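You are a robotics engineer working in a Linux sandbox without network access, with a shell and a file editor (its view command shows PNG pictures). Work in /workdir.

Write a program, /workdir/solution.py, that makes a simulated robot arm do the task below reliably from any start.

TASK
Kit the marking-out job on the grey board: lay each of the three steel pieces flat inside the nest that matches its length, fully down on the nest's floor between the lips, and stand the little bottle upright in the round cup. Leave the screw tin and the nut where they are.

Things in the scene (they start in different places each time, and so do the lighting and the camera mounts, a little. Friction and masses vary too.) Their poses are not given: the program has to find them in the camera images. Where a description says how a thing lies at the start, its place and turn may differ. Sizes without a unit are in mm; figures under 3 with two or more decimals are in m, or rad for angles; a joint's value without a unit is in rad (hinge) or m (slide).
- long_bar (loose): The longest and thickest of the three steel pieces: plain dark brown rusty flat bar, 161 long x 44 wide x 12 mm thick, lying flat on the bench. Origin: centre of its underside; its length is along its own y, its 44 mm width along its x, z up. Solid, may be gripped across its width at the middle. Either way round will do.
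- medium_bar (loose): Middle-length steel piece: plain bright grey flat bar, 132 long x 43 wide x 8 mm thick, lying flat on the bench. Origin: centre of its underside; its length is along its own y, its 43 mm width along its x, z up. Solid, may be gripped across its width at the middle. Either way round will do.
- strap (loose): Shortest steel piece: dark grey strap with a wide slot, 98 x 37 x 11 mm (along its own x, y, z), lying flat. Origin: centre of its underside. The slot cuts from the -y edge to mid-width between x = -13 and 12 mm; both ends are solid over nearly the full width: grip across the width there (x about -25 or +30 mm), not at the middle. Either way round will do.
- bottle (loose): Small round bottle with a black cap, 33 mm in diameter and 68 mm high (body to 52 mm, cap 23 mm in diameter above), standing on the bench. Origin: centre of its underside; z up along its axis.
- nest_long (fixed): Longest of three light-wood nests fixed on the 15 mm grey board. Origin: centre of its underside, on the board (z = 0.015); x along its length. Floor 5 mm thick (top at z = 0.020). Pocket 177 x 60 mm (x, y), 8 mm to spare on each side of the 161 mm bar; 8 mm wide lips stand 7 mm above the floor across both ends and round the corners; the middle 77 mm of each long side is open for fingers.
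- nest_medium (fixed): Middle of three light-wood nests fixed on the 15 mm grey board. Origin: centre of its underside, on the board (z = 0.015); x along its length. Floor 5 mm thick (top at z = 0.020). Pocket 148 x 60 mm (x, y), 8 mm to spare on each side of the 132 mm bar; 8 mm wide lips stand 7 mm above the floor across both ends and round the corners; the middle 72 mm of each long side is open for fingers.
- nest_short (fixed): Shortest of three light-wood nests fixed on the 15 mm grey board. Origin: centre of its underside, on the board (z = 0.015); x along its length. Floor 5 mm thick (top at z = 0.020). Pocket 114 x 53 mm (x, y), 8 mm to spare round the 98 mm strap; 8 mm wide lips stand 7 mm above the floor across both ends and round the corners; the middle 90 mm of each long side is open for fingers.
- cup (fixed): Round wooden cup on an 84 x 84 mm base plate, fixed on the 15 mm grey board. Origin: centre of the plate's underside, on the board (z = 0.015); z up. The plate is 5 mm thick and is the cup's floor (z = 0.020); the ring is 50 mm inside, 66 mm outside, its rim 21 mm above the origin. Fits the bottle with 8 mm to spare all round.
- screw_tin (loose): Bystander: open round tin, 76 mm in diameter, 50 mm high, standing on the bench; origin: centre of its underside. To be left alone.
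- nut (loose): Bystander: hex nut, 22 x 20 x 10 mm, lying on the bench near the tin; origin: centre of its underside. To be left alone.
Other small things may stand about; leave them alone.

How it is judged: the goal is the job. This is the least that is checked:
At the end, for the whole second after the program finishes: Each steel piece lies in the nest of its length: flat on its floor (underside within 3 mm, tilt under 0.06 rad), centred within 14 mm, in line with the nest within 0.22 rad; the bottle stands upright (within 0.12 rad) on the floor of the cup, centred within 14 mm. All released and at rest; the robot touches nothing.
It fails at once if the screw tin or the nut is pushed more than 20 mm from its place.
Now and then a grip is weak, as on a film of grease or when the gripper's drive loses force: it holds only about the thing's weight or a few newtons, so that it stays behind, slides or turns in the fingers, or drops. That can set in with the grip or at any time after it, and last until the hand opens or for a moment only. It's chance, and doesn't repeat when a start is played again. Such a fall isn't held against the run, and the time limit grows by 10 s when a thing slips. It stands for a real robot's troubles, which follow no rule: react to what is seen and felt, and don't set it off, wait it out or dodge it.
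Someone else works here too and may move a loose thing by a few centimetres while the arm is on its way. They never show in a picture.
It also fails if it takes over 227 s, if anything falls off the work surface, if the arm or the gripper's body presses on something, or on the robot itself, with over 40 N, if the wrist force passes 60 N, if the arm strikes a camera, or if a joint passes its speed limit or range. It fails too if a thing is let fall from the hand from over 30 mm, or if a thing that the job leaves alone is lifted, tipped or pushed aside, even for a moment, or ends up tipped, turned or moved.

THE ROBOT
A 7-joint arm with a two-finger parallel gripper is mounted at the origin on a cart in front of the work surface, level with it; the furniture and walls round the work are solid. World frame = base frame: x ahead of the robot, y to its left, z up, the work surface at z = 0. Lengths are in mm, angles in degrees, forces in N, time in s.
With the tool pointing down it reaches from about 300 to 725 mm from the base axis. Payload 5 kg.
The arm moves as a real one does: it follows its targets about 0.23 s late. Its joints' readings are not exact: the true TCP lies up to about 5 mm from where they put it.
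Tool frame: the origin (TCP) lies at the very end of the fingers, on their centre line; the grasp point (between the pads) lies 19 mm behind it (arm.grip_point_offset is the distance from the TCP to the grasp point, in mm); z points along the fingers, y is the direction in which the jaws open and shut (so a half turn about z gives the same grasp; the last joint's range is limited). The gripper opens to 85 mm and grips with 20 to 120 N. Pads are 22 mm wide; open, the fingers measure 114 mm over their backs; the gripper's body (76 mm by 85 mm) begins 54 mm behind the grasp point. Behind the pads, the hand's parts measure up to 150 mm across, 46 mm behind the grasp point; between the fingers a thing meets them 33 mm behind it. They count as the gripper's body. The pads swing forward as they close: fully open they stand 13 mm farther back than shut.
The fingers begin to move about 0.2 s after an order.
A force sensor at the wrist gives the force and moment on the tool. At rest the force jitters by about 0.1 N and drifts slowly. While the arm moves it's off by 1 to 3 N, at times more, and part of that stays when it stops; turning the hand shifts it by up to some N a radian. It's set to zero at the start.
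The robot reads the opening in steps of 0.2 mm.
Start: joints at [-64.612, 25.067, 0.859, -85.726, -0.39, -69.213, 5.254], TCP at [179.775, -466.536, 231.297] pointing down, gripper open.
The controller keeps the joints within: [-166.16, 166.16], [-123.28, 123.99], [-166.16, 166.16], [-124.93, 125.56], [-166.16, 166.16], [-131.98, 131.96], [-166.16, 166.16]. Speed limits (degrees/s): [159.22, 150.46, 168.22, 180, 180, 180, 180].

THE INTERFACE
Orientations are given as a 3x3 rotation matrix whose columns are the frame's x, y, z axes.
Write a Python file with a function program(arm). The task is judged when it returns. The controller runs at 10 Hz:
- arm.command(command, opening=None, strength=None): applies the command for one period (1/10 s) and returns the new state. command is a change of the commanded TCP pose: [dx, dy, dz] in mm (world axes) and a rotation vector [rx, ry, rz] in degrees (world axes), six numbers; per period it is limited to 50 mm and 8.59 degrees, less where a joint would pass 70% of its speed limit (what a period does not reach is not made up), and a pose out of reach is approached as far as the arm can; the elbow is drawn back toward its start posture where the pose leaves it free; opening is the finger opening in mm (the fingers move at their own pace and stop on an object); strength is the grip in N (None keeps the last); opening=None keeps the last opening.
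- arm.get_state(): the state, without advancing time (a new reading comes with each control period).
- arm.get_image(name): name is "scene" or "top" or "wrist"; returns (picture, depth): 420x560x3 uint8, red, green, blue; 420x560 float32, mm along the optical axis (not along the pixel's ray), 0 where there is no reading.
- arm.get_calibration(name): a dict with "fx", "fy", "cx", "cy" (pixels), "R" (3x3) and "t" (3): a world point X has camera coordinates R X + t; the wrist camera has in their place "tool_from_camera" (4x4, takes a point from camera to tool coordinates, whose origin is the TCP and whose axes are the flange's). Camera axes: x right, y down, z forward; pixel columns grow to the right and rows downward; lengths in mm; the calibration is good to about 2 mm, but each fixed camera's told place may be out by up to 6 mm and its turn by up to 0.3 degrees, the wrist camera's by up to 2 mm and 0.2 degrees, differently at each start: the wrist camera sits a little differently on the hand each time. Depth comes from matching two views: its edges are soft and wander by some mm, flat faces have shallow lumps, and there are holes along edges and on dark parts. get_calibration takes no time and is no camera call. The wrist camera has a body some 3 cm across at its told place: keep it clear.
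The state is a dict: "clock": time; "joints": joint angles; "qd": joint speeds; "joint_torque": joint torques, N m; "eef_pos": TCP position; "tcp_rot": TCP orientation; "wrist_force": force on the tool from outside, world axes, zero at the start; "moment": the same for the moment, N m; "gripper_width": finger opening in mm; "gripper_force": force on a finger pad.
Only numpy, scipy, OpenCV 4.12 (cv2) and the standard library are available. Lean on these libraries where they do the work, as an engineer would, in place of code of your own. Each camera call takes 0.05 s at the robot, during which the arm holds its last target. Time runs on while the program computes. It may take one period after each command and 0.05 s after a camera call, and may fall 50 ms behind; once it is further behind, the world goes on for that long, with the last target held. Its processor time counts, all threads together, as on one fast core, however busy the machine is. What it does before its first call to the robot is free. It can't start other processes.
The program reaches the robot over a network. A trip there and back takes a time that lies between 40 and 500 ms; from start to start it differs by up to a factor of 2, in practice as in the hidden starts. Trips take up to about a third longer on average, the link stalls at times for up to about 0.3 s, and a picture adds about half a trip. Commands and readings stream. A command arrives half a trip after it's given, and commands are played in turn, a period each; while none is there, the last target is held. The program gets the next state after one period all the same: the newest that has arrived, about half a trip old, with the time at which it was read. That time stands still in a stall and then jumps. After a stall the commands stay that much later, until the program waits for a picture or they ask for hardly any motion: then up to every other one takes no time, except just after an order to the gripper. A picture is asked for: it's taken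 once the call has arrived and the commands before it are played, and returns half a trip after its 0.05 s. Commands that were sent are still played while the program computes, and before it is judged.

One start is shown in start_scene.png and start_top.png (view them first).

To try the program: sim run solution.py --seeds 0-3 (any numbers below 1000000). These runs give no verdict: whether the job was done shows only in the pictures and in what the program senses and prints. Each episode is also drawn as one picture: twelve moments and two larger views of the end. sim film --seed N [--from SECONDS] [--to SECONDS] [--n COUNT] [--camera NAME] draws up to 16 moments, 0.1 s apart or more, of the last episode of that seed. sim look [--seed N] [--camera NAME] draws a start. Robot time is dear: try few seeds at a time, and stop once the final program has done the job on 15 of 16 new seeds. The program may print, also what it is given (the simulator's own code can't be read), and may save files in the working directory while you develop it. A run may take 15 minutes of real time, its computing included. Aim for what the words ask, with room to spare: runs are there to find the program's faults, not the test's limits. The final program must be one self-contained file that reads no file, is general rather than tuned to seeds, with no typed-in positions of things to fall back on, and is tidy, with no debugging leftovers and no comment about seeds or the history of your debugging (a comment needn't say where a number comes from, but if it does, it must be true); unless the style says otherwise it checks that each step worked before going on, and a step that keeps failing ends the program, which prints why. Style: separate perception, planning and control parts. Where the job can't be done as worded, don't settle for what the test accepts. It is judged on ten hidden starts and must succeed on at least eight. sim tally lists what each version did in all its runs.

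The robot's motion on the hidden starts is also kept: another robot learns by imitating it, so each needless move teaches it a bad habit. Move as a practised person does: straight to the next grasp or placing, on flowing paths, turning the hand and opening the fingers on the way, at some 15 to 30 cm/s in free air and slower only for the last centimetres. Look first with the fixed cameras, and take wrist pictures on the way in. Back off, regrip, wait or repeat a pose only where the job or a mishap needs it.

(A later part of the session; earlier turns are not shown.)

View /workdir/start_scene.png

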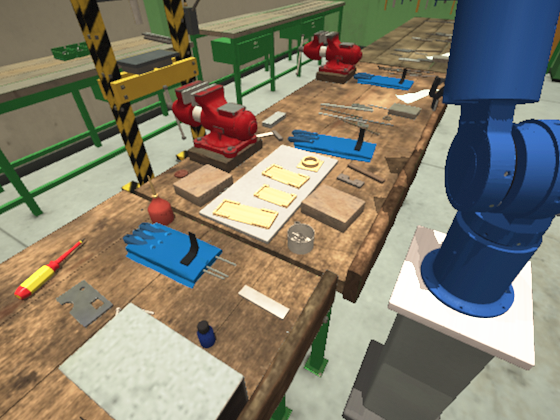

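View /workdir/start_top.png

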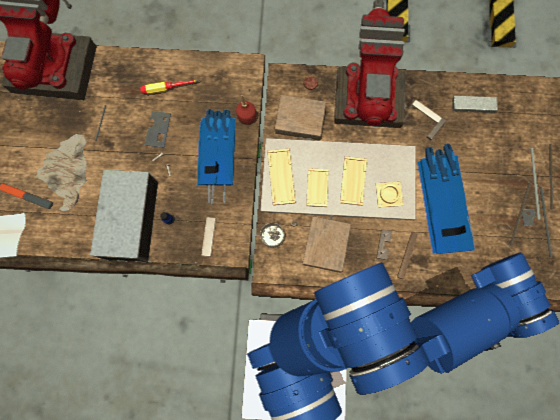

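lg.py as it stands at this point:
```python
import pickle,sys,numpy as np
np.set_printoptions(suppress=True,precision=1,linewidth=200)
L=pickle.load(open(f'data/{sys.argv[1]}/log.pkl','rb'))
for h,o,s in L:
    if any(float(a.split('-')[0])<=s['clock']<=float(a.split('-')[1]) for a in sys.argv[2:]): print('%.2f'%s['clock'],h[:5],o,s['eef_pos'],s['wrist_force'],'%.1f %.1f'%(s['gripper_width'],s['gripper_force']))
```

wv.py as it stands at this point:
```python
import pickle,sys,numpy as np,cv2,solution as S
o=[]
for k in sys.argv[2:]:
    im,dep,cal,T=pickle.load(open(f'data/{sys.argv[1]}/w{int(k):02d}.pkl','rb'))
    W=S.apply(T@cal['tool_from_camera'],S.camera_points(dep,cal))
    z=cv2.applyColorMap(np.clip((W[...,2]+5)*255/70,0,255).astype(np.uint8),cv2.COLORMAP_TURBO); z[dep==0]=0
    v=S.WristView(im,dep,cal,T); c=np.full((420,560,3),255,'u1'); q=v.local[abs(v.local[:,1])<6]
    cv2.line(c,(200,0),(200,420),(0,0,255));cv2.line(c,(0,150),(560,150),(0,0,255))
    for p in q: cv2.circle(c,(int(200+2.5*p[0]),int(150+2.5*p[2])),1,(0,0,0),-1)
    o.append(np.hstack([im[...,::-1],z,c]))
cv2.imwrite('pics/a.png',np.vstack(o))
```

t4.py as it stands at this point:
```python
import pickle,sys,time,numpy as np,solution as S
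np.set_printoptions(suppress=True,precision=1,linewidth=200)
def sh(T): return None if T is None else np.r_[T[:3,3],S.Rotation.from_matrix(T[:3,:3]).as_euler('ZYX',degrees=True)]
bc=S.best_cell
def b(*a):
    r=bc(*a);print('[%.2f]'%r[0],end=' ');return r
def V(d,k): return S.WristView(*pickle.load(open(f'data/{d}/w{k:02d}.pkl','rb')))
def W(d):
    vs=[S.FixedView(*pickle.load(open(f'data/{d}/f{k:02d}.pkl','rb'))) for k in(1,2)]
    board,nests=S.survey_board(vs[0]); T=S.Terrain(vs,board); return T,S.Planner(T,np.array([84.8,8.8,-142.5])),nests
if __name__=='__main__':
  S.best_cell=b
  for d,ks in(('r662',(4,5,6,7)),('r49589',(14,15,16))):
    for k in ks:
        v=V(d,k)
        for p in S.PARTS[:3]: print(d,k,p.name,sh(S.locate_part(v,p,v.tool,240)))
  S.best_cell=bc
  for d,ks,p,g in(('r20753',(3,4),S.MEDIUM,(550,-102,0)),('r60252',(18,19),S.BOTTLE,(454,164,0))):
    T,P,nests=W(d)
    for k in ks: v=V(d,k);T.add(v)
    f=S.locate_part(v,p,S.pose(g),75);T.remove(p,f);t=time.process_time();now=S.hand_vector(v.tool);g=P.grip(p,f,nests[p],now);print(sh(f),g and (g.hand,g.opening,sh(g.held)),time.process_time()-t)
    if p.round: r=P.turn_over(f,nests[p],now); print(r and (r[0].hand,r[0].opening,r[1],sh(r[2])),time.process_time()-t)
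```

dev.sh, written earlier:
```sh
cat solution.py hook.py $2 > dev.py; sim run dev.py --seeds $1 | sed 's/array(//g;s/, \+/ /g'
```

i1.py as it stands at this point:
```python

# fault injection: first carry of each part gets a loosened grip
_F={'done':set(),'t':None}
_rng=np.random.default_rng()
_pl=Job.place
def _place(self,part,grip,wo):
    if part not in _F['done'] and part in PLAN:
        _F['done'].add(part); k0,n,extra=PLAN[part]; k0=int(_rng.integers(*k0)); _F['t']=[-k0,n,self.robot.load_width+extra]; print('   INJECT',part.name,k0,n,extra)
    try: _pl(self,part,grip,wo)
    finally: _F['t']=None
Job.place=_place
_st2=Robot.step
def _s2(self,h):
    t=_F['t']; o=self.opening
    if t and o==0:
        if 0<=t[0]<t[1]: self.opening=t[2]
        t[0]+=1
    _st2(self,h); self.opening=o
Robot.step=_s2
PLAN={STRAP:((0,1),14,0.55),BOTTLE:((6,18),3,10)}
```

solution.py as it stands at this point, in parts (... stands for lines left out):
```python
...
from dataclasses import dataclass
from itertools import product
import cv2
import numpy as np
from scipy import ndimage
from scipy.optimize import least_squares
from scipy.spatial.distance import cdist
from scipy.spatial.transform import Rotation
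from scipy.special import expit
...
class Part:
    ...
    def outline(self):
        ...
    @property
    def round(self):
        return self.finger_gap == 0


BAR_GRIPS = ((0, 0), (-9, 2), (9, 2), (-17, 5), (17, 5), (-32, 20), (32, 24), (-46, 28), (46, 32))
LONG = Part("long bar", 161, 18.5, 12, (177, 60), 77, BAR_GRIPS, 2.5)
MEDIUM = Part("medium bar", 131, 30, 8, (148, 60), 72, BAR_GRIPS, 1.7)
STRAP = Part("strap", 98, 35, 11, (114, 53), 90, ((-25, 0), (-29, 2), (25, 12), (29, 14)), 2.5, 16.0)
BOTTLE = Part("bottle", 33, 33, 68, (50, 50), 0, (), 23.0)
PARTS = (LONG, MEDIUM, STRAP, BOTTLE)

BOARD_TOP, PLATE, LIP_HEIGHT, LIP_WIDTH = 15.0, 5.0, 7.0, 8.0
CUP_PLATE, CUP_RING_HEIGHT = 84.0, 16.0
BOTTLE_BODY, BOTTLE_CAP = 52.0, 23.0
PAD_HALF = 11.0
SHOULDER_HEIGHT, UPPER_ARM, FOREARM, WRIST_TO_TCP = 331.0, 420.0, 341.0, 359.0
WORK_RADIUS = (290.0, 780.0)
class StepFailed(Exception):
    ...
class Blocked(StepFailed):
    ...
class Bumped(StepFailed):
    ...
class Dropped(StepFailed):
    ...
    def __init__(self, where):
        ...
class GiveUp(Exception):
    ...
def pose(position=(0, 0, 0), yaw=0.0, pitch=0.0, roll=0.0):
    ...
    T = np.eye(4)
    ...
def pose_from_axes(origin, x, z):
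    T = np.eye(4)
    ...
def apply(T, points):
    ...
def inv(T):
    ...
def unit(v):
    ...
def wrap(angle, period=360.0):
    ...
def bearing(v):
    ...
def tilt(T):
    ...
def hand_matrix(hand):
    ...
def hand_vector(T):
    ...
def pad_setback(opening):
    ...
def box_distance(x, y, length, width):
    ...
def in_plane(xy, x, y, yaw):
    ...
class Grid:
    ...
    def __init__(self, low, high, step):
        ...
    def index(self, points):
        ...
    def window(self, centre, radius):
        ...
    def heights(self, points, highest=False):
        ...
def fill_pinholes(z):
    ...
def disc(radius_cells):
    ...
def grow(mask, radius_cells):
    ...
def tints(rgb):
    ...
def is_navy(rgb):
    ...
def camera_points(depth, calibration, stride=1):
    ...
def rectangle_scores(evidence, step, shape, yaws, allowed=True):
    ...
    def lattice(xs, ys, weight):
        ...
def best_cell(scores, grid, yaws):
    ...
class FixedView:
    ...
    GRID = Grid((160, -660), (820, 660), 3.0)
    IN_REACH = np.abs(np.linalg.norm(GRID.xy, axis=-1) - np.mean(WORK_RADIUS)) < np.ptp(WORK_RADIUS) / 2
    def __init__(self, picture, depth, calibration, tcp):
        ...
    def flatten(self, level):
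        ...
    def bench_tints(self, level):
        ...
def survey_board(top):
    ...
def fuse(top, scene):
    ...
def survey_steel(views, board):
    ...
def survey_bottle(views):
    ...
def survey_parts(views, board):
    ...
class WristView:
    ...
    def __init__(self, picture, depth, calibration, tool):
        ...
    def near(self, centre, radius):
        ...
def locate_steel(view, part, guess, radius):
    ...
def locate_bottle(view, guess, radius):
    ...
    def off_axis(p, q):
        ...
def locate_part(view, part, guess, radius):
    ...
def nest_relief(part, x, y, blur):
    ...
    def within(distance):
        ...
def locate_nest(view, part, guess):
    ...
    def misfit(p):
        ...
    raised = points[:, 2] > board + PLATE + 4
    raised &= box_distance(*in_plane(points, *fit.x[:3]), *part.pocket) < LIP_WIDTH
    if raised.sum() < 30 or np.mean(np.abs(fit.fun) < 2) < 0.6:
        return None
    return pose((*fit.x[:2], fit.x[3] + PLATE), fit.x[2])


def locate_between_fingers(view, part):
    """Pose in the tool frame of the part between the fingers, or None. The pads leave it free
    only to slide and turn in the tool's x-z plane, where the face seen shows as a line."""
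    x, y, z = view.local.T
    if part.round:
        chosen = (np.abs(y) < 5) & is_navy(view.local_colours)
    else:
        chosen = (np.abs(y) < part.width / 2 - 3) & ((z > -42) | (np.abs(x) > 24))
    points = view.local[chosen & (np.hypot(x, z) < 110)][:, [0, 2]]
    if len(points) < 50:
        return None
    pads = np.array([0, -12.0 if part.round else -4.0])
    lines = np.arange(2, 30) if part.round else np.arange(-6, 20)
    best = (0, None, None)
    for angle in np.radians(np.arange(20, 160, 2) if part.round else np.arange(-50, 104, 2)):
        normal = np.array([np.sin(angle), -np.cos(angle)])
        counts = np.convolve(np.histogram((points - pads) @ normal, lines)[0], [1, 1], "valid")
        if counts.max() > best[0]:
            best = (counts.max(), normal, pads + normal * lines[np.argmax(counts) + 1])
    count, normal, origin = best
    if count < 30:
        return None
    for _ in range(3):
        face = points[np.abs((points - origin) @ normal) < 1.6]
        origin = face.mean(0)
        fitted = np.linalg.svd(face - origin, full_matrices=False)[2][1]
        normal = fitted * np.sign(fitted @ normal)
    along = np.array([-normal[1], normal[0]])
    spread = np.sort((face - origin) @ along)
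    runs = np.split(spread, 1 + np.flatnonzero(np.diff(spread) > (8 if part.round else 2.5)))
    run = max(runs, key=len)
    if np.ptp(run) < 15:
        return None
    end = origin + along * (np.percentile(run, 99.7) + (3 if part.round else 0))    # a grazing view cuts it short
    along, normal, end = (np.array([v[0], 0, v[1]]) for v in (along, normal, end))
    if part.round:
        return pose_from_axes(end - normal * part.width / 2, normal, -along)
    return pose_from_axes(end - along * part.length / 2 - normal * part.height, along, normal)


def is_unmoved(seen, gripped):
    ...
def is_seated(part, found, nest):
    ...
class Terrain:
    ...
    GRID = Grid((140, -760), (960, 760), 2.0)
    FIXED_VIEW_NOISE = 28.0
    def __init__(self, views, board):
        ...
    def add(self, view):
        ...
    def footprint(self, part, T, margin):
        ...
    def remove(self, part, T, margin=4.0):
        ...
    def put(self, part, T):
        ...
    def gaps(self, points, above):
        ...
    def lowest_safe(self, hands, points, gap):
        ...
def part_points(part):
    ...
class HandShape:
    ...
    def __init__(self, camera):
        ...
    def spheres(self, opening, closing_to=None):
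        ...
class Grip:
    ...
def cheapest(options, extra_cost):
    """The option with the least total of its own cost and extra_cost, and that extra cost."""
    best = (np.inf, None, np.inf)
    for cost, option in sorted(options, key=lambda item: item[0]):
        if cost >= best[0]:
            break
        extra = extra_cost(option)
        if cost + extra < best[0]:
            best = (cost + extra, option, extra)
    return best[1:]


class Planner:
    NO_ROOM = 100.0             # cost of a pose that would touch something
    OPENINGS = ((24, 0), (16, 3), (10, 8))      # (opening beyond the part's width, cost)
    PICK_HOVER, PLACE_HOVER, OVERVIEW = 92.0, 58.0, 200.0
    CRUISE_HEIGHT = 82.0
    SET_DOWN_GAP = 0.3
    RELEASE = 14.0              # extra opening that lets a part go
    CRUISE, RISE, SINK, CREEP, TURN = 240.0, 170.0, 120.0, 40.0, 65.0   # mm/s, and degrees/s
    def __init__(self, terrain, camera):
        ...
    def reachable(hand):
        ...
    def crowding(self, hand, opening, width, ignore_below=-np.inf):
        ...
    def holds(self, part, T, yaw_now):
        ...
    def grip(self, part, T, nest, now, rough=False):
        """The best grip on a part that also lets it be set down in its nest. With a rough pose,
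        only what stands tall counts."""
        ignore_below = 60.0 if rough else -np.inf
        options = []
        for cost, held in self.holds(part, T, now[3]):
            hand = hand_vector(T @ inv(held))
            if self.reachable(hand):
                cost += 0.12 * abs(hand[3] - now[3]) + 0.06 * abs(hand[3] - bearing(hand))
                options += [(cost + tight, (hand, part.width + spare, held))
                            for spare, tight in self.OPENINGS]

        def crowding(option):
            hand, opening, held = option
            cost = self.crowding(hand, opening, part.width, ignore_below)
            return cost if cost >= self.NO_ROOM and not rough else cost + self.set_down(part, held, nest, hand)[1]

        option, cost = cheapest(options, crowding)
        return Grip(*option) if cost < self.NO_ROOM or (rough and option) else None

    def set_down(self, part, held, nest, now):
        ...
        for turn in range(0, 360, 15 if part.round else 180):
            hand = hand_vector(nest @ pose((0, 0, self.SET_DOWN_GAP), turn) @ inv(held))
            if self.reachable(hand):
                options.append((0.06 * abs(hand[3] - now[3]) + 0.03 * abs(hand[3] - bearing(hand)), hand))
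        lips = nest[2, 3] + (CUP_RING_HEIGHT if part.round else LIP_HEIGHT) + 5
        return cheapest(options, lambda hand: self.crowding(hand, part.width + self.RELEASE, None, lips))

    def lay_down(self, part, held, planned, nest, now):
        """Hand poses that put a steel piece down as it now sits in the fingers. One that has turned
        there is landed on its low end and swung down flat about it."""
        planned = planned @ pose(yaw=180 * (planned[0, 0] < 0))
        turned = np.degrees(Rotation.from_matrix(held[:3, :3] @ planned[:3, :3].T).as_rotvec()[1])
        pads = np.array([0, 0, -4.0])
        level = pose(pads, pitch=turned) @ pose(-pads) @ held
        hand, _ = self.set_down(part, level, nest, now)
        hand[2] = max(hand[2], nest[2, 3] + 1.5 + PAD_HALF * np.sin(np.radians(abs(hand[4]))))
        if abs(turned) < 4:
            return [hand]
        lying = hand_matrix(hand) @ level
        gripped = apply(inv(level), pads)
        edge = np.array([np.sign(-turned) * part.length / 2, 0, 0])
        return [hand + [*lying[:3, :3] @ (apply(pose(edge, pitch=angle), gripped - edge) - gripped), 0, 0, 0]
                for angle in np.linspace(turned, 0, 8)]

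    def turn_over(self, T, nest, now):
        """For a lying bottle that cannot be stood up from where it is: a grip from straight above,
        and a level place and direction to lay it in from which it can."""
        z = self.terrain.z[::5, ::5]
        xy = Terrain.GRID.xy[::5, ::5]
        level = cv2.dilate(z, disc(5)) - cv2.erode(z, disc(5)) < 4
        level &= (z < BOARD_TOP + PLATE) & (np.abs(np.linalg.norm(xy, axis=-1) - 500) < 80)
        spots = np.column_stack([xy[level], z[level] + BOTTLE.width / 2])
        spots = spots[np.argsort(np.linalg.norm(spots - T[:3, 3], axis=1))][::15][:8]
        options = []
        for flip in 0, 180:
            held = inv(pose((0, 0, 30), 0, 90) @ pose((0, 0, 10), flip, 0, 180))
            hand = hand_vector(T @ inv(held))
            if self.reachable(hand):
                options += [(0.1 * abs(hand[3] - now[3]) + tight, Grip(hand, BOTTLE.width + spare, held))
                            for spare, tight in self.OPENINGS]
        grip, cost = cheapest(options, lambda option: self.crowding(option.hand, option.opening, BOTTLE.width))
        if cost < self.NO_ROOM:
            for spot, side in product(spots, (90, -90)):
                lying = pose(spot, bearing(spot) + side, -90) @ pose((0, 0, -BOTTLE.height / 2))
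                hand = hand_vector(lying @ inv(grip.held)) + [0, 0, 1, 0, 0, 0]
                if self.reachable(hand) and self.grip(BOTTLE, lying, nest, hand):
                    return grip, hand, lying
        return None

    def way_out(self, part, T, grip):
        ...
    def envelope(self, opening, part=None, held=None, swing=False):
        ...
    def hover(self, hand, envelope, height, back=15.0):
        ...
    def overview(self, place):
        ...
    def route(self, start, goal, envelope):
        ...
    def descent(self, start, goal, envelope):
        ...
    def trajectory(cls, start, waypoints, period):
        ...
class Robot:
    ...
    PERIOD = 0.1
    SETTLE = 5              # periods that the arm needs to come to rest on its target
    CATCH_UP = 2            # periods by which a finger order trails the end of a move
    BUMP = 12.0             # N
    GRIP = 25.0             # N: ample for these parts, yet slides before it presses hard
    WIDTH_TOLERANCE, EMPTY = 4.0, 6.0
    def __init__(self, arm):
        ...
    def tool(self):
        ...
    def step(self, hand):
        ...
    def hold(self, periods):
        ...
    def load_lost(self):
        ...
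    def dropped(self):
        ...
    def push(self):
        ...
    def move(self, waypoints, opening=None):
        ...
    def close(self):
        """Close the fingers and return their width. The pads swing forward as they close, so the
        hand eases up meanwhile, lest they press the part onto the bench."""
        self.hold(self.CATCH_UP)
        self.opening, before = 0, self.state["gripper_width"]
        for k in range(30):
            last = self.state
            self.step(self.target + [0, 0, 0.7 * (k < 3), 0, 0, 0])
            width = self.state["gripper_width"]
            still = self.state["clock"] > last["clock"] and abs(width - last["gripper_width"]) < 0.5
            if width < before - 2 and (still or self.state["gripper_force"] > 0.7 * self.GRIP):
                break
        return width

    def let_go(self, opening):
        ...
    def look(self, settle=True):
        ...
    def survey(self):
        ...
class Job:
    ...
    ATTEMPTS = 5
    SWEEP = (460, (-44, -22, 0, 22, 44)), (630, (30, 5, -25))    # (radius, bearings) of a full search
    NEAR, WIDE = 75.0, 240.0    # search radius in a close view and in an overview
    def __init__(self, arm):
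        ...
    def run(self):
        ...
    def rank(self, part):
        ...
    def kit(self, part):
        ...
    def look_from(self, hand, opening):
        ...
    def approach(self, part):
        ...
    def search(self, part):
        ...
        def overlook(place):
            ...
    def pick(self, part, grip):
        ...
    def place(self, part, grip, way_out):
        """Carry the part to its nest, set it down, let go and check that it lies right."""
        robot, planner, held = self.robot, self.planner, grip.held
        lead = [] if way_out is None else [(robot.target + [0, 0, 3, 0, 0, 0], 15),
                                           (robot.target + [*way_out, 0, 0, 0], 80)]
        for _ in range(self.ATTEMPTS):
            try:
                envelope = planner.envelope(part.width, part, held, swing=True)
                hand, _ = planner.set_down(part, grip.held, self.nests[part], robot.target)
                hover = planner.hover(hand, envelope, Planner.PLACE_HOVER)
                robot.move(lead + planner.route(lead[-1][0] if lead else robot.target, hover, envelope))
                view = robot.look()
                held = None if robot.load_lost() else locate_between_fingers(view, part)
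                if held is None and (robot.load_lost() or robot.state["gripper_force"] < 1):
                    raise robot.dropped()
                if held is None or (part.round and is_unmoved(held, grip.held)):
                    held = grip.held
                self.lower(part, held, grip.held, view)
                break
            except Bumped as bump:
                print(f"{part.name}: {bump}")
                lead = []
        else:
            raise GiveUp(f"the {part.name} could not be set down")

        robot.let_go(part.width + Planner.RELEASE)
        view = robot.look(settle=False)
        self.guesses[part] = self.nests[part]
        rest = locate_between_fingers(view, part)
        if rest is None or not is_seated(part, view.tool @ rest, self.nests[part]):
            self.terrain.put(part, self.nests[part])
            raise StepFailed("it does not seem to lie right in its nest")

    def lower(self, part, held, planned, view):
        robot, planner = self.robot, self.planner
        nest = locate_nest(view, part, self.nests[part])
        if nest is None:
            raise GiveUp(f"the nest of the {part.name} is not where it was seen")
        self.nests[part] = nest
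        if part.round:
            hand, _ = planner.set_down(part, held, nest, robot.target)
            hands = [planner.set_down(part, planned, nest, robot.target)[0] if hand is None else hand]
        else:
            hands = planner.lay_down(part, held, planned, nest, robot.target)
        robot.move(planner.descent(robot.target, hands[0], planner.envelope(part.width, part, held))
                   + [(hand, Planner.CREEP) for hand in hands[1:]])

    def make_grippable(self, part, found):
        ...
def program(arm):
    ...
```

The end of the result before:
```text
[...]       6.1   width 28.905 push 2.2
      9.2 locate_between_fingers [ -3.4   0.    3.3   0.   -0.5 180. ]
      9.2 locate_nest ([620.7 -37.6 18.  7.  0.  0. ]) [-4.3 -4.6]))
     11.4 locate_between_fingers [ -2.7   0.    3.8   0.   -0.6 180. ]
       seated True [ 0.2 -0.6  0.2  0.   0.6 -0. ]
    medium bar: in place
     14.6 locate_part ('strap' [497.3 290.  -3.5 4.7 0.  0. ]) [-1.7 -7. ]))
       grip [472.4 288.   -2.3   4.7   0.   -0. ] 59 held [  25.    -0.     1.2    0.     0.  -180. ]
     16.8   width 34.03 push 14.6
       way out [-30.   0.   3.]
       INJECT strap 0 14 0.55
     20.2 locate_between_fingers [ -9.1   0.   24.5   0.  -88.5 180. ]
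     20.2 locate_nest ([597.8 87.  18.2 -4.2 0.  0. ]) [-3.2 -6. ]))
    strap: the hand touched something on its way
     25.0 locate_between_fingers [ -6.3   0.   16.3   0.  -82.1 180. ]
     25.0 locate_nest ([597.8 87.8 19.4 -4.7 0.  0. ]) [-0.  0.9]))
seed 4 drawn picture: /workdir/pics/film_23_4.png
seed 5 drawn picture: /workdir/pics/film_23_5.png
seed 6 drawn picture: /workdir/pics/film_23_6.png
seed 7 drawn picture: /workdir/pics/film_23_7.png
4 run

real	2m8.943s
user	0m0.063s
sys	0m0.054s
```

```bash
cd /workdir; python3 - <<'E'
exec(open('ed.py').read())
between("    def lay_down(","    def turn_over",'''    def lay_down(self, part, held, planned, nest, now):
        """Hand poses that put a steel piece down as it now sits in the fingers. One that has turned
        there is landed on its low end and swung down about it. One that hangs steeply would jam,
        so it is first drawn over the nest's lip, which turns it back."""
        planned = planned @ pose(yaw=180 * (planned[0, 0] < 0))
        turned = np.degrees(Rotation.from_matrix(held[:3, :3] @ planned[:3, :3].T).as_rotvec()[1])
        pads = np.array([0, 0, -4.0])
        level = pose(pads, pitch=turned) @ pose(-pads) @ held
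        hand, _ = self.set_down(part, level, nest, now)
        if hand is None:
            raise GiveUp(f"the nest of the {part.name} is out of reach")
        hand[2] = max(hand[2], nest[2, 3] + 1.5 + PAD_HALF * np.sin(np.radians(abs(hand[4]))))
        slope, low_end = abs(turned), -np.sign(turned)
        if slope < 4:
            return [hand]
        axes, gripped = (hand_matrix(hand) @ level)[:3, :3], apply(inv(level), pads)

        def sloping(angle, along, height):
            """The hand pose with the piece at this slope and its low end at this place in the nest."""
            piece = pose((low_end * along, 0, height), pitch=-low_end * angle)
            shift = apply(piece, gripped - [low_end * part.length / 2, 0, 0]) - gripped
            return hand + [*axes @ shift, 0, 0, 0]

        hands = []
        if slope > self.JAM_SLOPE + 5:
            lip, hook = -part.pocket[0] / 2, 4.0
            hands = [sloping(angle, lip + hook / np.tan(np.radians(angle)) + 8 * (k == 0), LIP_HEIGHT - hook)
                     for k, angle in enumerate([slope, *np.linspace(slope, self.JAM_SLOPE, 7)])]
            slope = self.JAM_SLOPE
            hands.append(sloping(slope, part.length / 2, LIP_HEIGHT - hook))
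        return hands + [sloping(angle, part.length / 2, 1) for angle in np.linspace(slope, min(slope, 8), 4)]

''')
rep("    SET_DOWN_GAP = 0.3\n","    SET_DOWN_GAP = 0.3\n    JAM_SLOPE = 33.0            # a piece that slopes less than this slides freely on its low end\n")
rep("[(hand, Planner.CREEP) for hand in hands[1:]]","[(hand, 1.5 * Planner.CREEP) for hand in hands[1:]]")
rep("ignore_below = 60.0 if rough else -np.inf","ignore_below = 60.0 if rough else apply(T, part_points(part))[:, 2].min() + 3")
rep("0.7 * (k < 3)","0.45 * (k < 3)")
rep("BAR_GRIPS, 1.7)","BAR_GRIPS, 1.5)")
rep("def locate_between_fingers(view, part):","def locate_between_fingers(view, part, gripped):")
rep('''    x, y, z = view.local.T
''','''    if part.round and tilt(gripped) < 160:
        return None     # gripped aslant, the bottle may be seen end on
    x, y, z = view.local.T
''')
rep("np.arange(20, 160, 2)","np.arange(40, 140, 2)")
s=s.replace("locate_between_fingers(view, part)\n","locate_between_fingers(view, part, grip.held)\n")
rep("it does not seem to lie right in its nest","it could not be seen to lie right in its nest")
save()
E
(cat inj.py; echo "PLAN={STRAP:((0,1),14,0.55),BOTTLE:((6,18),3,10)}") > i1.py
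time bash dev.sh 5-7 i1.py
```

```text
seed 5: ran (76.95 s 1.48 s of it while the program computed)
  peaks (forces smoothed over 0.04 s; joint_speed as a share of its limit): {'wrist_N': 57.6 'joint_speed': 0.68}
  printed:
    /workdir/dev.py:1173: UserWarning: Gimbal lock detected. Setting third angle to zero since it is not possible to uniquely determine all angles.
      self.pick(part grip)
    data/r49589
      3.7 locate_part ('medium bar' [ 388.8 -358.9 -2.5 6.7 0.  0. ]) [ 0.8 -4.9]))
       grip [ 388.8 -358.9   -1.8    6.7    0.    -0. ] 54 held [   0.    -0.     0.7    0.     0.  -180. ]
      6.0   width 29.11 push 13.3
      9.3 locate_between_fingers [ -0.5   0.    2.7   0.   -0.3 180. ]
      9.3 locate_nest ([643.5 -51.3 16.5 -9.4 0.  0. ]) [ 3.5 -3.3]))
     11.4 locate_between_fingers [ -0.4   0.    3.4   0.   -0.4 180. ]
       seated True [ 0.4 -0.3  0.2 -0.   0.3  0. ]
    medium bar: in place
     14.3 locate_part ('long bar' [ 391.2 -240.9 -2.3 -17.5 0.  0. ]) [-8.8 -0.9]))
       grip [ 391.2 -240.9    0.1  -17.5    0.    -0. ] 42.5 held [   0.    -0.     2.4    0.     0.  -180. ]
     16.4   width 19.27 push 13.0
     19.0 locate_between_fingers [ -0.7   0.    3.9   0.   -0.3 180. ]
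     19.0 locate_nest ([ 647.7 -309.  15.7 -4.5 0.  0. ]) [ 1.7 -6. ]))
     21.3 locate_between_fingers [ -0.1   0.    5.2   0.   -0.5 180. ]
       seated True [ 0.8 -0.8 -0.1 -0.   0.4 -0. ]
    long bar: in place
     25.4 locate_part ('strap' [396.4 224.6 -3.5 -4.9 0.  0. ]) [ 2.4 -3.4]))
       grip [371.5 226.7  -2.3  -4.9   0.   -0. ] 59 held [  25.    -0.     1.2    0.     0.  -180. ]
     27.6   width 34.03 push 9.1
       INJECT strap 0 14 0.55
     30.5 locate_between_fingers [ -7.7   0.   22.1   0.  -86.  180. ]
     30.5 locate_nest ([623.7 68.7 16.5 -5.7 0.  0. ]) [ 4.7 -3.3]))
    strap: the hand touched something on its way
     33.9 locate_between_fingers [ -2.8   0.   21.2   0.  -75.1 180. ]
     33.9 locate_nest ([623.9 69.1 17.2 -5.6 0.  0. ]) [0.2 0.4]))
    strap: the hand touched something on its way
     37.8 locate_between_fingers [  6.2   0.   19.6   0.  -55.6 180. ]
     37.8 locate_nest ([623.6 69.1 16.9 -5.6 0.  0. ]) [-0.3 0. ]))
     42.9 locate_between_fingers [ 23.1   0.   15.9   0.   -0.2 180. ]
       seated True [ 1.8 -0.5  0.  -0.   0.2 -0. ]
    strap: in place
     46.1 locate_part ('bottle' [396.9 402.  -3.3 0.  0.  0. ]) [8.9 3. ]))
       grip [396.9 402.   19.7  -5.6  -0.   -0. ] 57 held [ -0.   -0.   23.   -5.6   0.  180. ]
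     48.3   width 31.775 push 12.0
       INJECT bottle 8 3 10
    bottle: it slipped from the fingers
     52.9 locate_part ('bottle' [ 425.3 262.8 13.  -107.1 88.9 -0. ]) [  0.1 -61.6]))
     56.5 locate_part ('bottle' [424.1 265.7 15.3 71.3 89.9 180. ]) [-1.2 2.9]))
       grip [414.5 237.3  25.2  71.3   0.1  -0. ] 57 held [ 30.  -0.  10.   0. -90.   0.]
    bottle: the fingers closed to 22 mm
     61.6 locate_part ('bottle' [ 430.  262.9 14.  -111.1 89.5 0. ]) [ 5.9 -2.8]))
       grip [419.2 235.   24.2  68.9  -0.5  -0. ] 57 held [ 30.  -0.  10.   0. -90.   0.]
    bottle: the fingers closed to 23 mm
     66.9 locate_part ('bottle' [ 431.4 261.4 13.5 -112.4 89.2 0. ]) [ 1.4 -1.5]))
       grip [420.  233.8  24.   67.6  -0.8  -0. ] 57 held [ 30.  -0.  10.   0. -90.   0.]
    bottle: the fingers closed to 24 mm
     72.2 locate_part ('bottle' [ 436.9 259.1 13.5 -116.5 88.8 0. ]) [ 5.5 -2.3]))
       grip [423.6 232.4  24.1  63.5  -1.2  -0. ] 57 held [ 30.  -0.  10.   0. -90.   0.]
    bottle: the fingers closed to 23 mm
    Stopped: the bottle failed 5 times: the fingers closed to 23 mm
seed 6: ran (78.01 s 4.01 s of it while the program computed)
  peaks (forces smoothed over 0.04 s; joint_speed as a share of its limit): {'wrist_N': 50.89 'joint_speed': 0.59}
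  printed:
    /workdir/dev.py:1173: UserWarning: Gimbal lock detected. Setting third angle to zero since it is not possible to uniquely determine all angles.
      self.pick(part grip)
    data/r662
      4.2 locate_part ('medium bar' [ 398.  -313.2 1.3 1.3 0.  0. ]) [-2.  -1.2]))
       grip [ 381.  -313.6    2.     1.3    0.    -0. ] 54 held [  17.    -0.     0.7    0.     0.  -180. ]
      6.8   width 28.495 push 2.9
      9.7 locate_between_fingers [ 13.4   0.    3.7   0.   -1.3 180. ]
      9.7 locate_nest ([617.1 -49.5 19.9 -3.6 0.  0. ]) [-1.9 -1.5]))
     12.0 locate_between_fingers [ 14.2   0.    4.4   0.   -0.5 180. ]
       seated True [ 0.9  0.4 -0.1  0.   0.4  0. ]
    medium bar: in place
     14.7 locate_part ('strap' [ 419.9 -200.9 0.9 -6.3 0.  0. ]) [-4.1 0.1]))
       grip [ 395.1 -198.2    2.1   -6.3    0.    -0. ] 59 held [  25.    -0.     1.2    0.     0.  -180. ]
     16.9   width 33.825 push 22.1
       INJECT strap 0 14 0.55
     19.7 locate_between_fingers [-10.7   0.   24.3   0.  -87.4 180. ]
     19.7 locate_nest ([ 586.9 -292.5 19.6 7.5 0.  0. ]) [-5.1 -1.5]))
    strap: the hand touched something on its way
     23.1 locate_between_fingers [ -4.7   0.   24.2   0.  -76.7 180. ]
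     23.1 locate_nest ([ 586.9 -292.2 20.3 7.  0.  0. ]) [0.  0.3]))
    strap: the hand touched something on its way
     26.9 locate_between_fingers [  5.9   0.   22.5   0.  -56.7 180. ]
     26.9 locate_nest ([ 587.2 -292.3 20.3 7.3 0.  0. ]) [ 0.3 -0.1]))
     32.0 locate_between_fingers [ 26.7   0.   17.7   0.   -1.4 180. ]
       seated True [ 3.2 -0.4  0.  -0.   1.4 -0. ]
    strap: in place
     36.9 locate_part ('long bar' [476.9 372.5 0.1 -32.7 0.  0. ]) [ 1.9 -2.5]))
       grip [503.9 355.2   2.4 -32.7   0.   -0. ] 42.5 held [ -32.    -0.     2.4    0.     0.  -180. ]
     39.6   width 19.064999999999998 push 14.5
     43.6 locate_between_fingers [-30.7   0.    3.5   0.    0.5 180. ]
     43.6 locate_nest ([ 638.7 -162.5 20.4 -2.8 0.  0. ]) [-4.3 -3.5]))
     46.1 locate_between_fingers [-30.2   0.    4.6   0.   -0.3 180. ]
       seated True [ 0.  -0.7 -0.8  0.   0.3 -0.1]
    long bar: in place
     49.5 locate_part ('bottle' [472.6 226.2 0.3 0.  0.  0. ]) [6.6 1.2]))
       grip [472.6 226.2  23.3  -2.8   0.   -0. ] 57 held [  0.   -0.   23.   -2.8   0.  180. ]
     51.7   width 31.57 push 6.8
       INJECT bottle 11 3 10
    bottle: it slipped from the fingers
     55.9 locate_part ('bottle' [495.8 75.2 9.7 130.8 64.9 0. ]) [-65.7 -35.8]))
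     58.3 locate_part ('bottle' [ 445.  77.2 34.5 -137.3 73.7 -180. ]) [-50.9 2.1]))
       grip [468.2  98.7  35.7  42.7 -16.3  -0. ] 57 held [-30.  -0.  10. 180. -90.   0.]
    bottle: the fingers closed to 3 mm
     64.6 locate_part ('bottle' [497.7 156.8 14.3 -97.8 89.7 0. ]) [52.7 79.6]))
       grip [493.6 127.1  24.4  82.2  -0.3  -0. ] 57 held [ 30.  -0.  10.   0. -90.   0.]
    bottle: the fingers closed to 7 mm
     71.1 locate_part ('bottle' [455.1 108.9 35.7 98.2 66.7 180. ]) [-42.6 -47.9]))
       grip [459.6  77.7  33.   98.2  23.3  -0. ] 57 held [ 30.  -0.  10.   0. -90.   0.]
    bottle: the fingers closed to 0 mm
     76.4 locate_part ('bottle' [477.4 51.7 10.2 120.7 67.  0. ]) [ 22.3 -57.2]))
    bottle: there is no room to grip it
    Stopped: the bottle failed 5 times: there is no room to grip it
seed 7: stopped at 22.27 s: the force at the wrist passed 60 N (22.27 s 1.17 s of it while the program computed)
  peaks (forces smoothed over 0.04 s; joint_speed as a share of its limit): {'wrist_N': 60.12 'joint_speed': 0.16}
  printed:
    data/r20753
      4.4 locate_part ('medium bar' [ 385.9 -260.3 -0.8 -11.5 0.  0. ]) [-2.1 -5.3]))
       grip [ 385.9 -260.3   -0.1  -11.5    0.    -0. ] 54 held [   0.    -0.     0.7    0.     0.  -180. ]
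      6.6   width 28.905 push 2.3
      9.7 locate_between_fingers [ -3.2   0.    2.8   0.   -0.5 180. ]
      9.7 locate_nest ([620.8 -37.4 17.9 6.9 0.  0. ]) [-4.2 -4.4]))
     12.2 locate_between_fingers [ -2.6   0.    3.    0.   -0.5 180. ]
       seated True [-0.  -0.4  0.3  0.   0.5 -0. ]
    medium bar: in place
     15.4 locate_part ('strap' [497.1 290.  -3.7 4.9 0.  0. ]) [-1.9 -7. ]))
       grip [472.2 287.8  -2.5   4.9   0.   -0. ] 59 held [  25.    -0.     1.2    0.     0.  -180. ]
     17.7   width 34.03 push 15.1
       way out [-30.   0.   3.]
       INJECT strap 0 14 0.55
     21.0 locate_between_fingers [ -7.6   0.   20.1   0.  -85.4 180. ]
     21.0 locate_nest ([598.  86.9 18.3 -4.2 0.  0. ]) [-3.  -6.1]))
seed 5 drawn picture: /workdir/pics/film_26_5.png
seed 6 drawn picture: /workdir/pics/film_26_6.png
seed 7 drawn picture: /workdir/pics/film_26_7.png
3 run

real	1m51.488s
user	0m0.038s
sys	0m0.022s
```

```bash
cd /workdir; wc -l solution.py; python3 lg.py r662 20.3-21.8; python3 wv.py r662 5 7 9 15; cat > t5.py <<'E'
from t4 import *
for k,p,g in((1,S.MEDIUM,(398,-313,0)),(9,S.LONG,(477,372,0))):
    T,P,nests=W('r662'); v=V('r662',k); T.add(v); f=S.locate_part(v,p,S.pose(g),75); T.remove(p,f); print(sh(f))
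    for c,held in list(P.holds(p,f,0))[0:40:8]:
        h=S.hand_vector(f@S.inv(held)); pts,room=P.shape.spheres(p.width+24,p.width); w=S.apply(S.hand_matrix(h),pts); ga=T.gaps(w,f[2,3]+3)/room; i=np.argmin(ga)
        print(c,h,ga[i],pts[i],w[i],P.set_down(p,held,nests[p],h))
    print(T.z[T.GRID.window(f[:,3],26)].round().astype(int))
E
python3 t5.py
```

View /workdir/pics/a.png

```text
1186 solution.py
20.38 [ 536.3 -299.1   96.3    7.5    0. ] 0 [ 550.  -297.3  108.5] [-0.6 -0.  -2.8] 33.0 26.5
20.48 [ 530.6 -299.9   96.1    7.5    0. ] 0 [ 547.6 -297.1  104.1] [-0.9  0.  -2.7] 33.0 26.5
20.58 [ 524.8 -300.7   95.7    7.5    0. ] 0 [ 545.6 -297.   100.4] [-0.7 -0.2 -2. ] 33.0 26.5
20.68 [ 519.  -301.4   94.9    7.5    0. ] 0 [ 542.9 -296.5   96.6] [-2.2 -0.1 19.4] 33.0 29.1
20.78 [ 530.6 -299.9   96.1    7.5    0. ] 0 [ 540.5 -297.9   95.5] [-0.5  6.5 52.8] 33.0 33.4
20.88 [ 541.1 -298.5   97.     7.5    0. ] 0 [ 535.6 -298.3   94.9] [-1.7  5.7 46.8] 33.0 33.5
20.98 [ 547.  -297.5  101.8    7.3    0. ] 0 [ 529.6 -298.8   94.1] [-4.   5.4 37.4] 33.0 33.6
21.08 [ 550.2 -296.1  109.     6.5    0. ] 0 [ 525.1 -299.4   93.4] [-3.1  4.2 24.3] 33.0 32.7
21.18 [ 550.2 -296.1  109.     6.5    0. ] 0 [ 528.  -300.8   94.7] [-2.5  0.1 -3.2] 33.0 30.3
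21.28 [ 550.2 -296.1  109.     6.5    0. ] 0 [ 533.3 -303.3   97.7] [-1.5  0.2 -3.1] 33.0 30.3
21.38 [ 550.2 -296.1  109.     6.5    0. ] 0 [ 540.1 -303.   100.8] [-0.1 -0.4 -2.7] 33.0 30.4
21.48 [ 550.2 -296.1  109.     6.5    0. ] 0 [ 546.9 -298.8  104.5] [-0.4  0.5 -2.6] 33.0 30.4
21.58 [ 550.2 -296.1  109.     6.5    0. ] 0 [ 549.1 -296.6  106.7] [-0.6 -0.1 -2.7] 33.0 30.4
21.68 [ 550.2 -296.1  110.2    6.5    0. ] 0 [ 549.3 -296.3  107.8] [-0.5  0.2 -2.8] 33.0 30.4
21.78 [ 549.9 -296.3  113.3    6.7    0. ] 0 [ 549.5 -296.6  108.3] [-0.7 -0.1 -2.5] 33.0 30.4
[ 398.  -313.2    1.3    1.     0.     0. ]
0.0 [ 398.  -313.2    2.     1.     0.    -0. ] 4.953417301606636 [  96.8    8.8 -142.5] [ 495.  -320.3  144.5] (array([619., -48.,  21.,  -3.,   0.,  -0.]), np.float64(130.0))
2.0 [ 389.  -313.3    2.     1.     0.    -0. ] 5.44880000076627 [  96.8    8.8 -142.5] [ 486.  -320.5  144.5] (array([610. , -47.5,  21. ,  -3. ,   0. ,  -0. ]), np.float64(130.0))
2.0 [ 407. -313.    2.    1.    0.   -0.] 4.489048452807582 [  84.8    8.8 -130.5] [ 492.  -320.4  132.5] (array([628. , -48.5,  21. ,  -3. ,   0. ,  -0. ]), np.float64(130.0))
5.0 [ 381.  -313.5    2.     1.     0.    -0. ] 5.504678736481323 [  96.8    8.8 -142.5] [ 478.  -320.6  144.5] (array([602. , -47.1,  21. ,  -3. ,   0. ,  -0. ]), np.float64(10.501637198516953))
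5.0 [ 415.  -312.9    2.     1.     0.    -0. ] 4.25121145606328 [  84.8    8.8 -130.5] [ 500.  -320.3  132.5] (array([636. , -48.9,  21. ,  -3. ,   0. ,  -0. ]), np.float64(130.0))
[[1 1 2 1 1 1 1 1 1 1 1 1 1 1 1 1 1 1 1 1 1 1 1 2 2 2 2]
 [2 1 1 2 1 1 1 1 1 1 1 1 1 1 1 1 1 1 1 1 1 1 1 1 2 2 1]
 [1 1 2 1 1 1 1 1 1 1 1 1 1 1 1 1 1 1 1 1 1 1 1 2 2 1 1]
 [2 1 2 1 1 1 1 1 1 1 1 1 1 1 1 1 1 1 1 1 1 1 1 1 2 2 1]
 [1 1 1 1 1 1 1 1 1 1 1 1 1 1 1 1 1 1 1 1 1 1 1 2 1 2 1]
 [2 1 0 1 1 1 1 1 1 1 1 1 1 1 1 1 1 1 1 1 1 1 1 2 1 1 1]
 [1 1 1 1 1 1 1 1 1 1 1 1 1 1 1 1 1 1 1 1 1 1 1 2 1 1 0]
 [1 0 1 2 1 1 1 1 1 1 1 1 1 1 1 1 1 1 1 1 1 1 1 1 1 2 1]
 [2 2 2 1 1 1 1 1 1 1 1 1 1 1 1 1 1 1 1 1 1 1 1 2 1 1 2]
 [1 2 1 2 1 1 1 1 1 1 1 1 1 1 1 1 1 1 1 1 1 1 1 1 1 2 1]
 [1 1 2 2 1 1 1 1 1 1 1 1 1 1 1 1 1 1 1 1 1 1 1 1 1 2 1]
 [2 2 2 1 1 1 1 1 1 1 1 1 1 1 1 1 1 1 1 1 1 1 1 1 2 1 2]
 [1 2 1 1 1 1 1 1 1 1 1 1 1 1 1 1 1 1 1 1 1 1 1 1 2 1 2]
 [1 0 1 1 1 1 1 1 1 1 1 1 1 1 1 1 1 1 1 1 1 1 1 1 2 1 1]
 [1 1 1 1 1 1 1 1 1 1 1 1 1 1 1 1 1 1 1 1 1 1 1 2 2 1 1]
 [1 1 1 1 1 1 1 1 1 1 1 1 1 1 1 1 1 1 1 1 1 1 1 2 1 2 2]
 [1 1 1 1 1 1 1 1 1 1 1 1 1 1 1 1 1 1 1 1 1 1 1 1 1 1 1]
 [1 1 1 2 1 1 1 1 1 1 1 1 1 1 1 1 1 1 1 1 1 1 1 2 1 2 2]
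 [2 1 1 2 1 1 1 1 1 1 1 1 1 1 1 1 1 1 1 1 1 1 1 1 1 1 2]
 [2 1 1 1 2 1 1 1 1 1 1 1 1 1 1 1 1 1 1 1 1 1 1 1 1 1 1]
 [1 2 2 1 1 1 1 1 1 1 1 1 1 1 1 1 1 1 1 1 1 1 1 0 0 1 1]
 [2 1 1 2 2 1 1 1 1 1 1 1 1 1 1 1 1 1 1 1 1 1 1 1 1 0 1]
 [1 1 1 1 2 1 1 1 1 1 1 1 1 1 1 1 1 1 1 1 1 1 1 1 2 1 1]
 [1 1 1 2 2 1 1 1 1 1 1 1 1 1 1 1 1 1 1 1 1 1 1 1 1 1 1]
 [1 1 0 1 1 1 1 1 1 1 1 1 1 1 1 1 1 1 1 1 1 1 1 1 0 1 1]
 [1 1 2 1 2 1 1 1 1 1 1 1 1 1 1 1 1 1 1 1 1 1 1 1 2 1 2]
 [1 1 0 1 1 1 1 1 1 1 1 1 1 1 1 1 1 1 1 1 1 1 1 1 2 1 1]]
[476.8 372.5   0.1 -32.6   0.    0. ]
0.0 [476.8 372.5   2.5 -32.6   0.   -0. ] 4.379577822635331 [  84.8    8.8 -130.5] [543.5 319.4 133. ] (array([ 643. , -159. ,   22.7,   -3. ,    0. ,   -0. ]), np.float64(130.0))
2.0 [469.2 377.4   2.5 -32.6   0.   -0. ] 4.381887290119281 [  84.8    8.8 -130.5] [535.9 324.3 133. ] (array([ 634. , -158.5,   22.7,   -3. ,    0. ,   -0. ]), np.float64(130.0))
2.0 [484.4 367.7   2.5 -32.6   0.   -0. ] 4.31622605918842 [  96.8    8.8 -142.5] [561.2 308.1 145. ] (array([ 652. , -159.5,   22.7,   -3. ,    0. ,   -0. ]), np.float64(130.0))
5.0 [462.5 381.7   2.5 -32.6   0.   -0. ] 4.41078602922046 [  84.8    8.8 -130.5] [529.2 328.6 133. ] (array([ 626. , -158.1,   22.7,   -3. ,    0. ,   -0. ]), np.float64(116.4676810901691))
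5.0 [491.1 363.4   2.5 -32.6   0.   -0. ] 4.2538144464493906 [  96.8    8.8 -142.5] [567.9 303.8 145. ] (array([ 660. , -159.9,   22.7,   -3. ,    0. ,   -0. ]), np.float64(130.0))
[[ 0  1  1  0  0  0  0  1  0  0  1  0  1  0  0  0  0  0  0  0  0  0  0  0  0  0  0]
 [ 0  0  1  1  1  0 -1  0  0  1  1  0  1  0  0  0  0  0  0  0  0  0  0  0  0  0  0]
 [ 0  0  0  0  0  0  0  1  0  2  0  1  0 -1  0  0  0  0  0  0  0  0  0  0  0  0  0]
 [ 0  0  0  0  0  0  0  1  0  0  1  1  0  0  0  0  0  0  0  0  0  0  0  0  0  0  0]
 [ 0  0  0  0  0  0  0  0  1  1  1  0  0  0  0  0  0  0  0  0  0  0  0  0  0  0  0]
 [ 0  0  0  0  0  0  0  0  0  0  1  0  0  0  0  0  0  0  0  0  0  0  0  0  0  0  0]
 [ 0  0  0  0  0  0  0  0  1  1  0  0  0  0  0  0  0  0  0  0  0  0  0  0  0  0  0]
 [ 0  0  0  1  0  1  0  0  0  1  0  0  0  0  0  0  0  0  0  0  0  0  0  0  0  0  1]
 [ 1  1  1  0  0  0  0  0  1  0  0  0  0  0  0  0  0  0  0  0  0  0  0  0  0  0  0]
 [ 0  1  1  1  1  1  0  1  0  0  0  0  0  0  0  0  0  0  0  0  0  0  0  0  0  0  1]
 [ 1 -1  0  1  0  1  1  1  0  0  0  0  0  0  0  0  0  0  0  0  0  0  0  0 -1  0  0]
 [ 0  0  0  0  1  0  0  0  0  0  0  0  0  0  0  0  0  0  0  0  0  0  0  1  0  0  0]
 [-1  2  1 -1  0  1  0  0  0  0  0  0  0  0  0  0  0  0  0  0  0  0  0  0  1  0  0]
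 [ 0  0  0  1  1  0  0  0  0  0  0  0  0  0  0  0  0  0  0  0  0  0  1  1  0  0  0]
 [ 0  0  0  1  1  0  0  0  0  0  0  0  0  0  0  0  0  0  0  0  0  0  1  0  1  0  0]
 [ 0  0  0  0  0  0  0  0  0  0  0  0  0  0  0  0  0  0  0  0  0  0  0  0  1  1  0]
 [ 1  0  0  1  0  0  0  0  0  0  0  0  0  0  0  0  0  0  0  0  0  0  1  0  0  0  0]
 [ 1  0  0  1  0  0  0  0  0  0  0  0  0  0  0  0  0  0  0  0  1  0  0  0  0  0  1]
 [ 0  1  2  0  0  0  0  0  0  0  0  0  0  0  0  0  0  0  0  0  0 -1  0  0  0  0  0]
 [ 0  1  0  0  0  0  0  0  0  0  0  0  0  0  0  0  0  0  0  0  0  0  0  0 -1  0  0]
 [ 0  0  0  0  0  0  0  0  0  0  0  0  0  0  0  0  0  0  0  1  0  1  0  0  0  0  0]
 [ 0  0  0  0  0  0  0  0  0  0  0  0  0  0  0  0  0  0  0 -1  0  0  0  0  1  1  0]
 [ 0  0  0  0  0  0  0  0  0  0  0  0  0  0  0  0 -1  0  0  0 -1  0  0  1 -1  0  0]
 [ 0  0  0  0  0  0  0  0  0  0  0  0  0  0  0  0  0  0  0  0  0  0 -1  0  0  0  0]
 [ 0  0  0  0  0  0  0  0  0  0  0  0  0  0 -1  0  0  0  0 -1 -1  0  0  0  0  0 -1]
 [ 0  0  0  0  0  0  0  0  0  0  0  0  0  0  0  0  1 -1  0  0  0  0  0  0  0  0  0]
 [ 0  0  0  0  0  0  0  0  0  0  0  0  0  0  1  0  0  1  0 -1  0  0  0  0  0 -1  0]]
```

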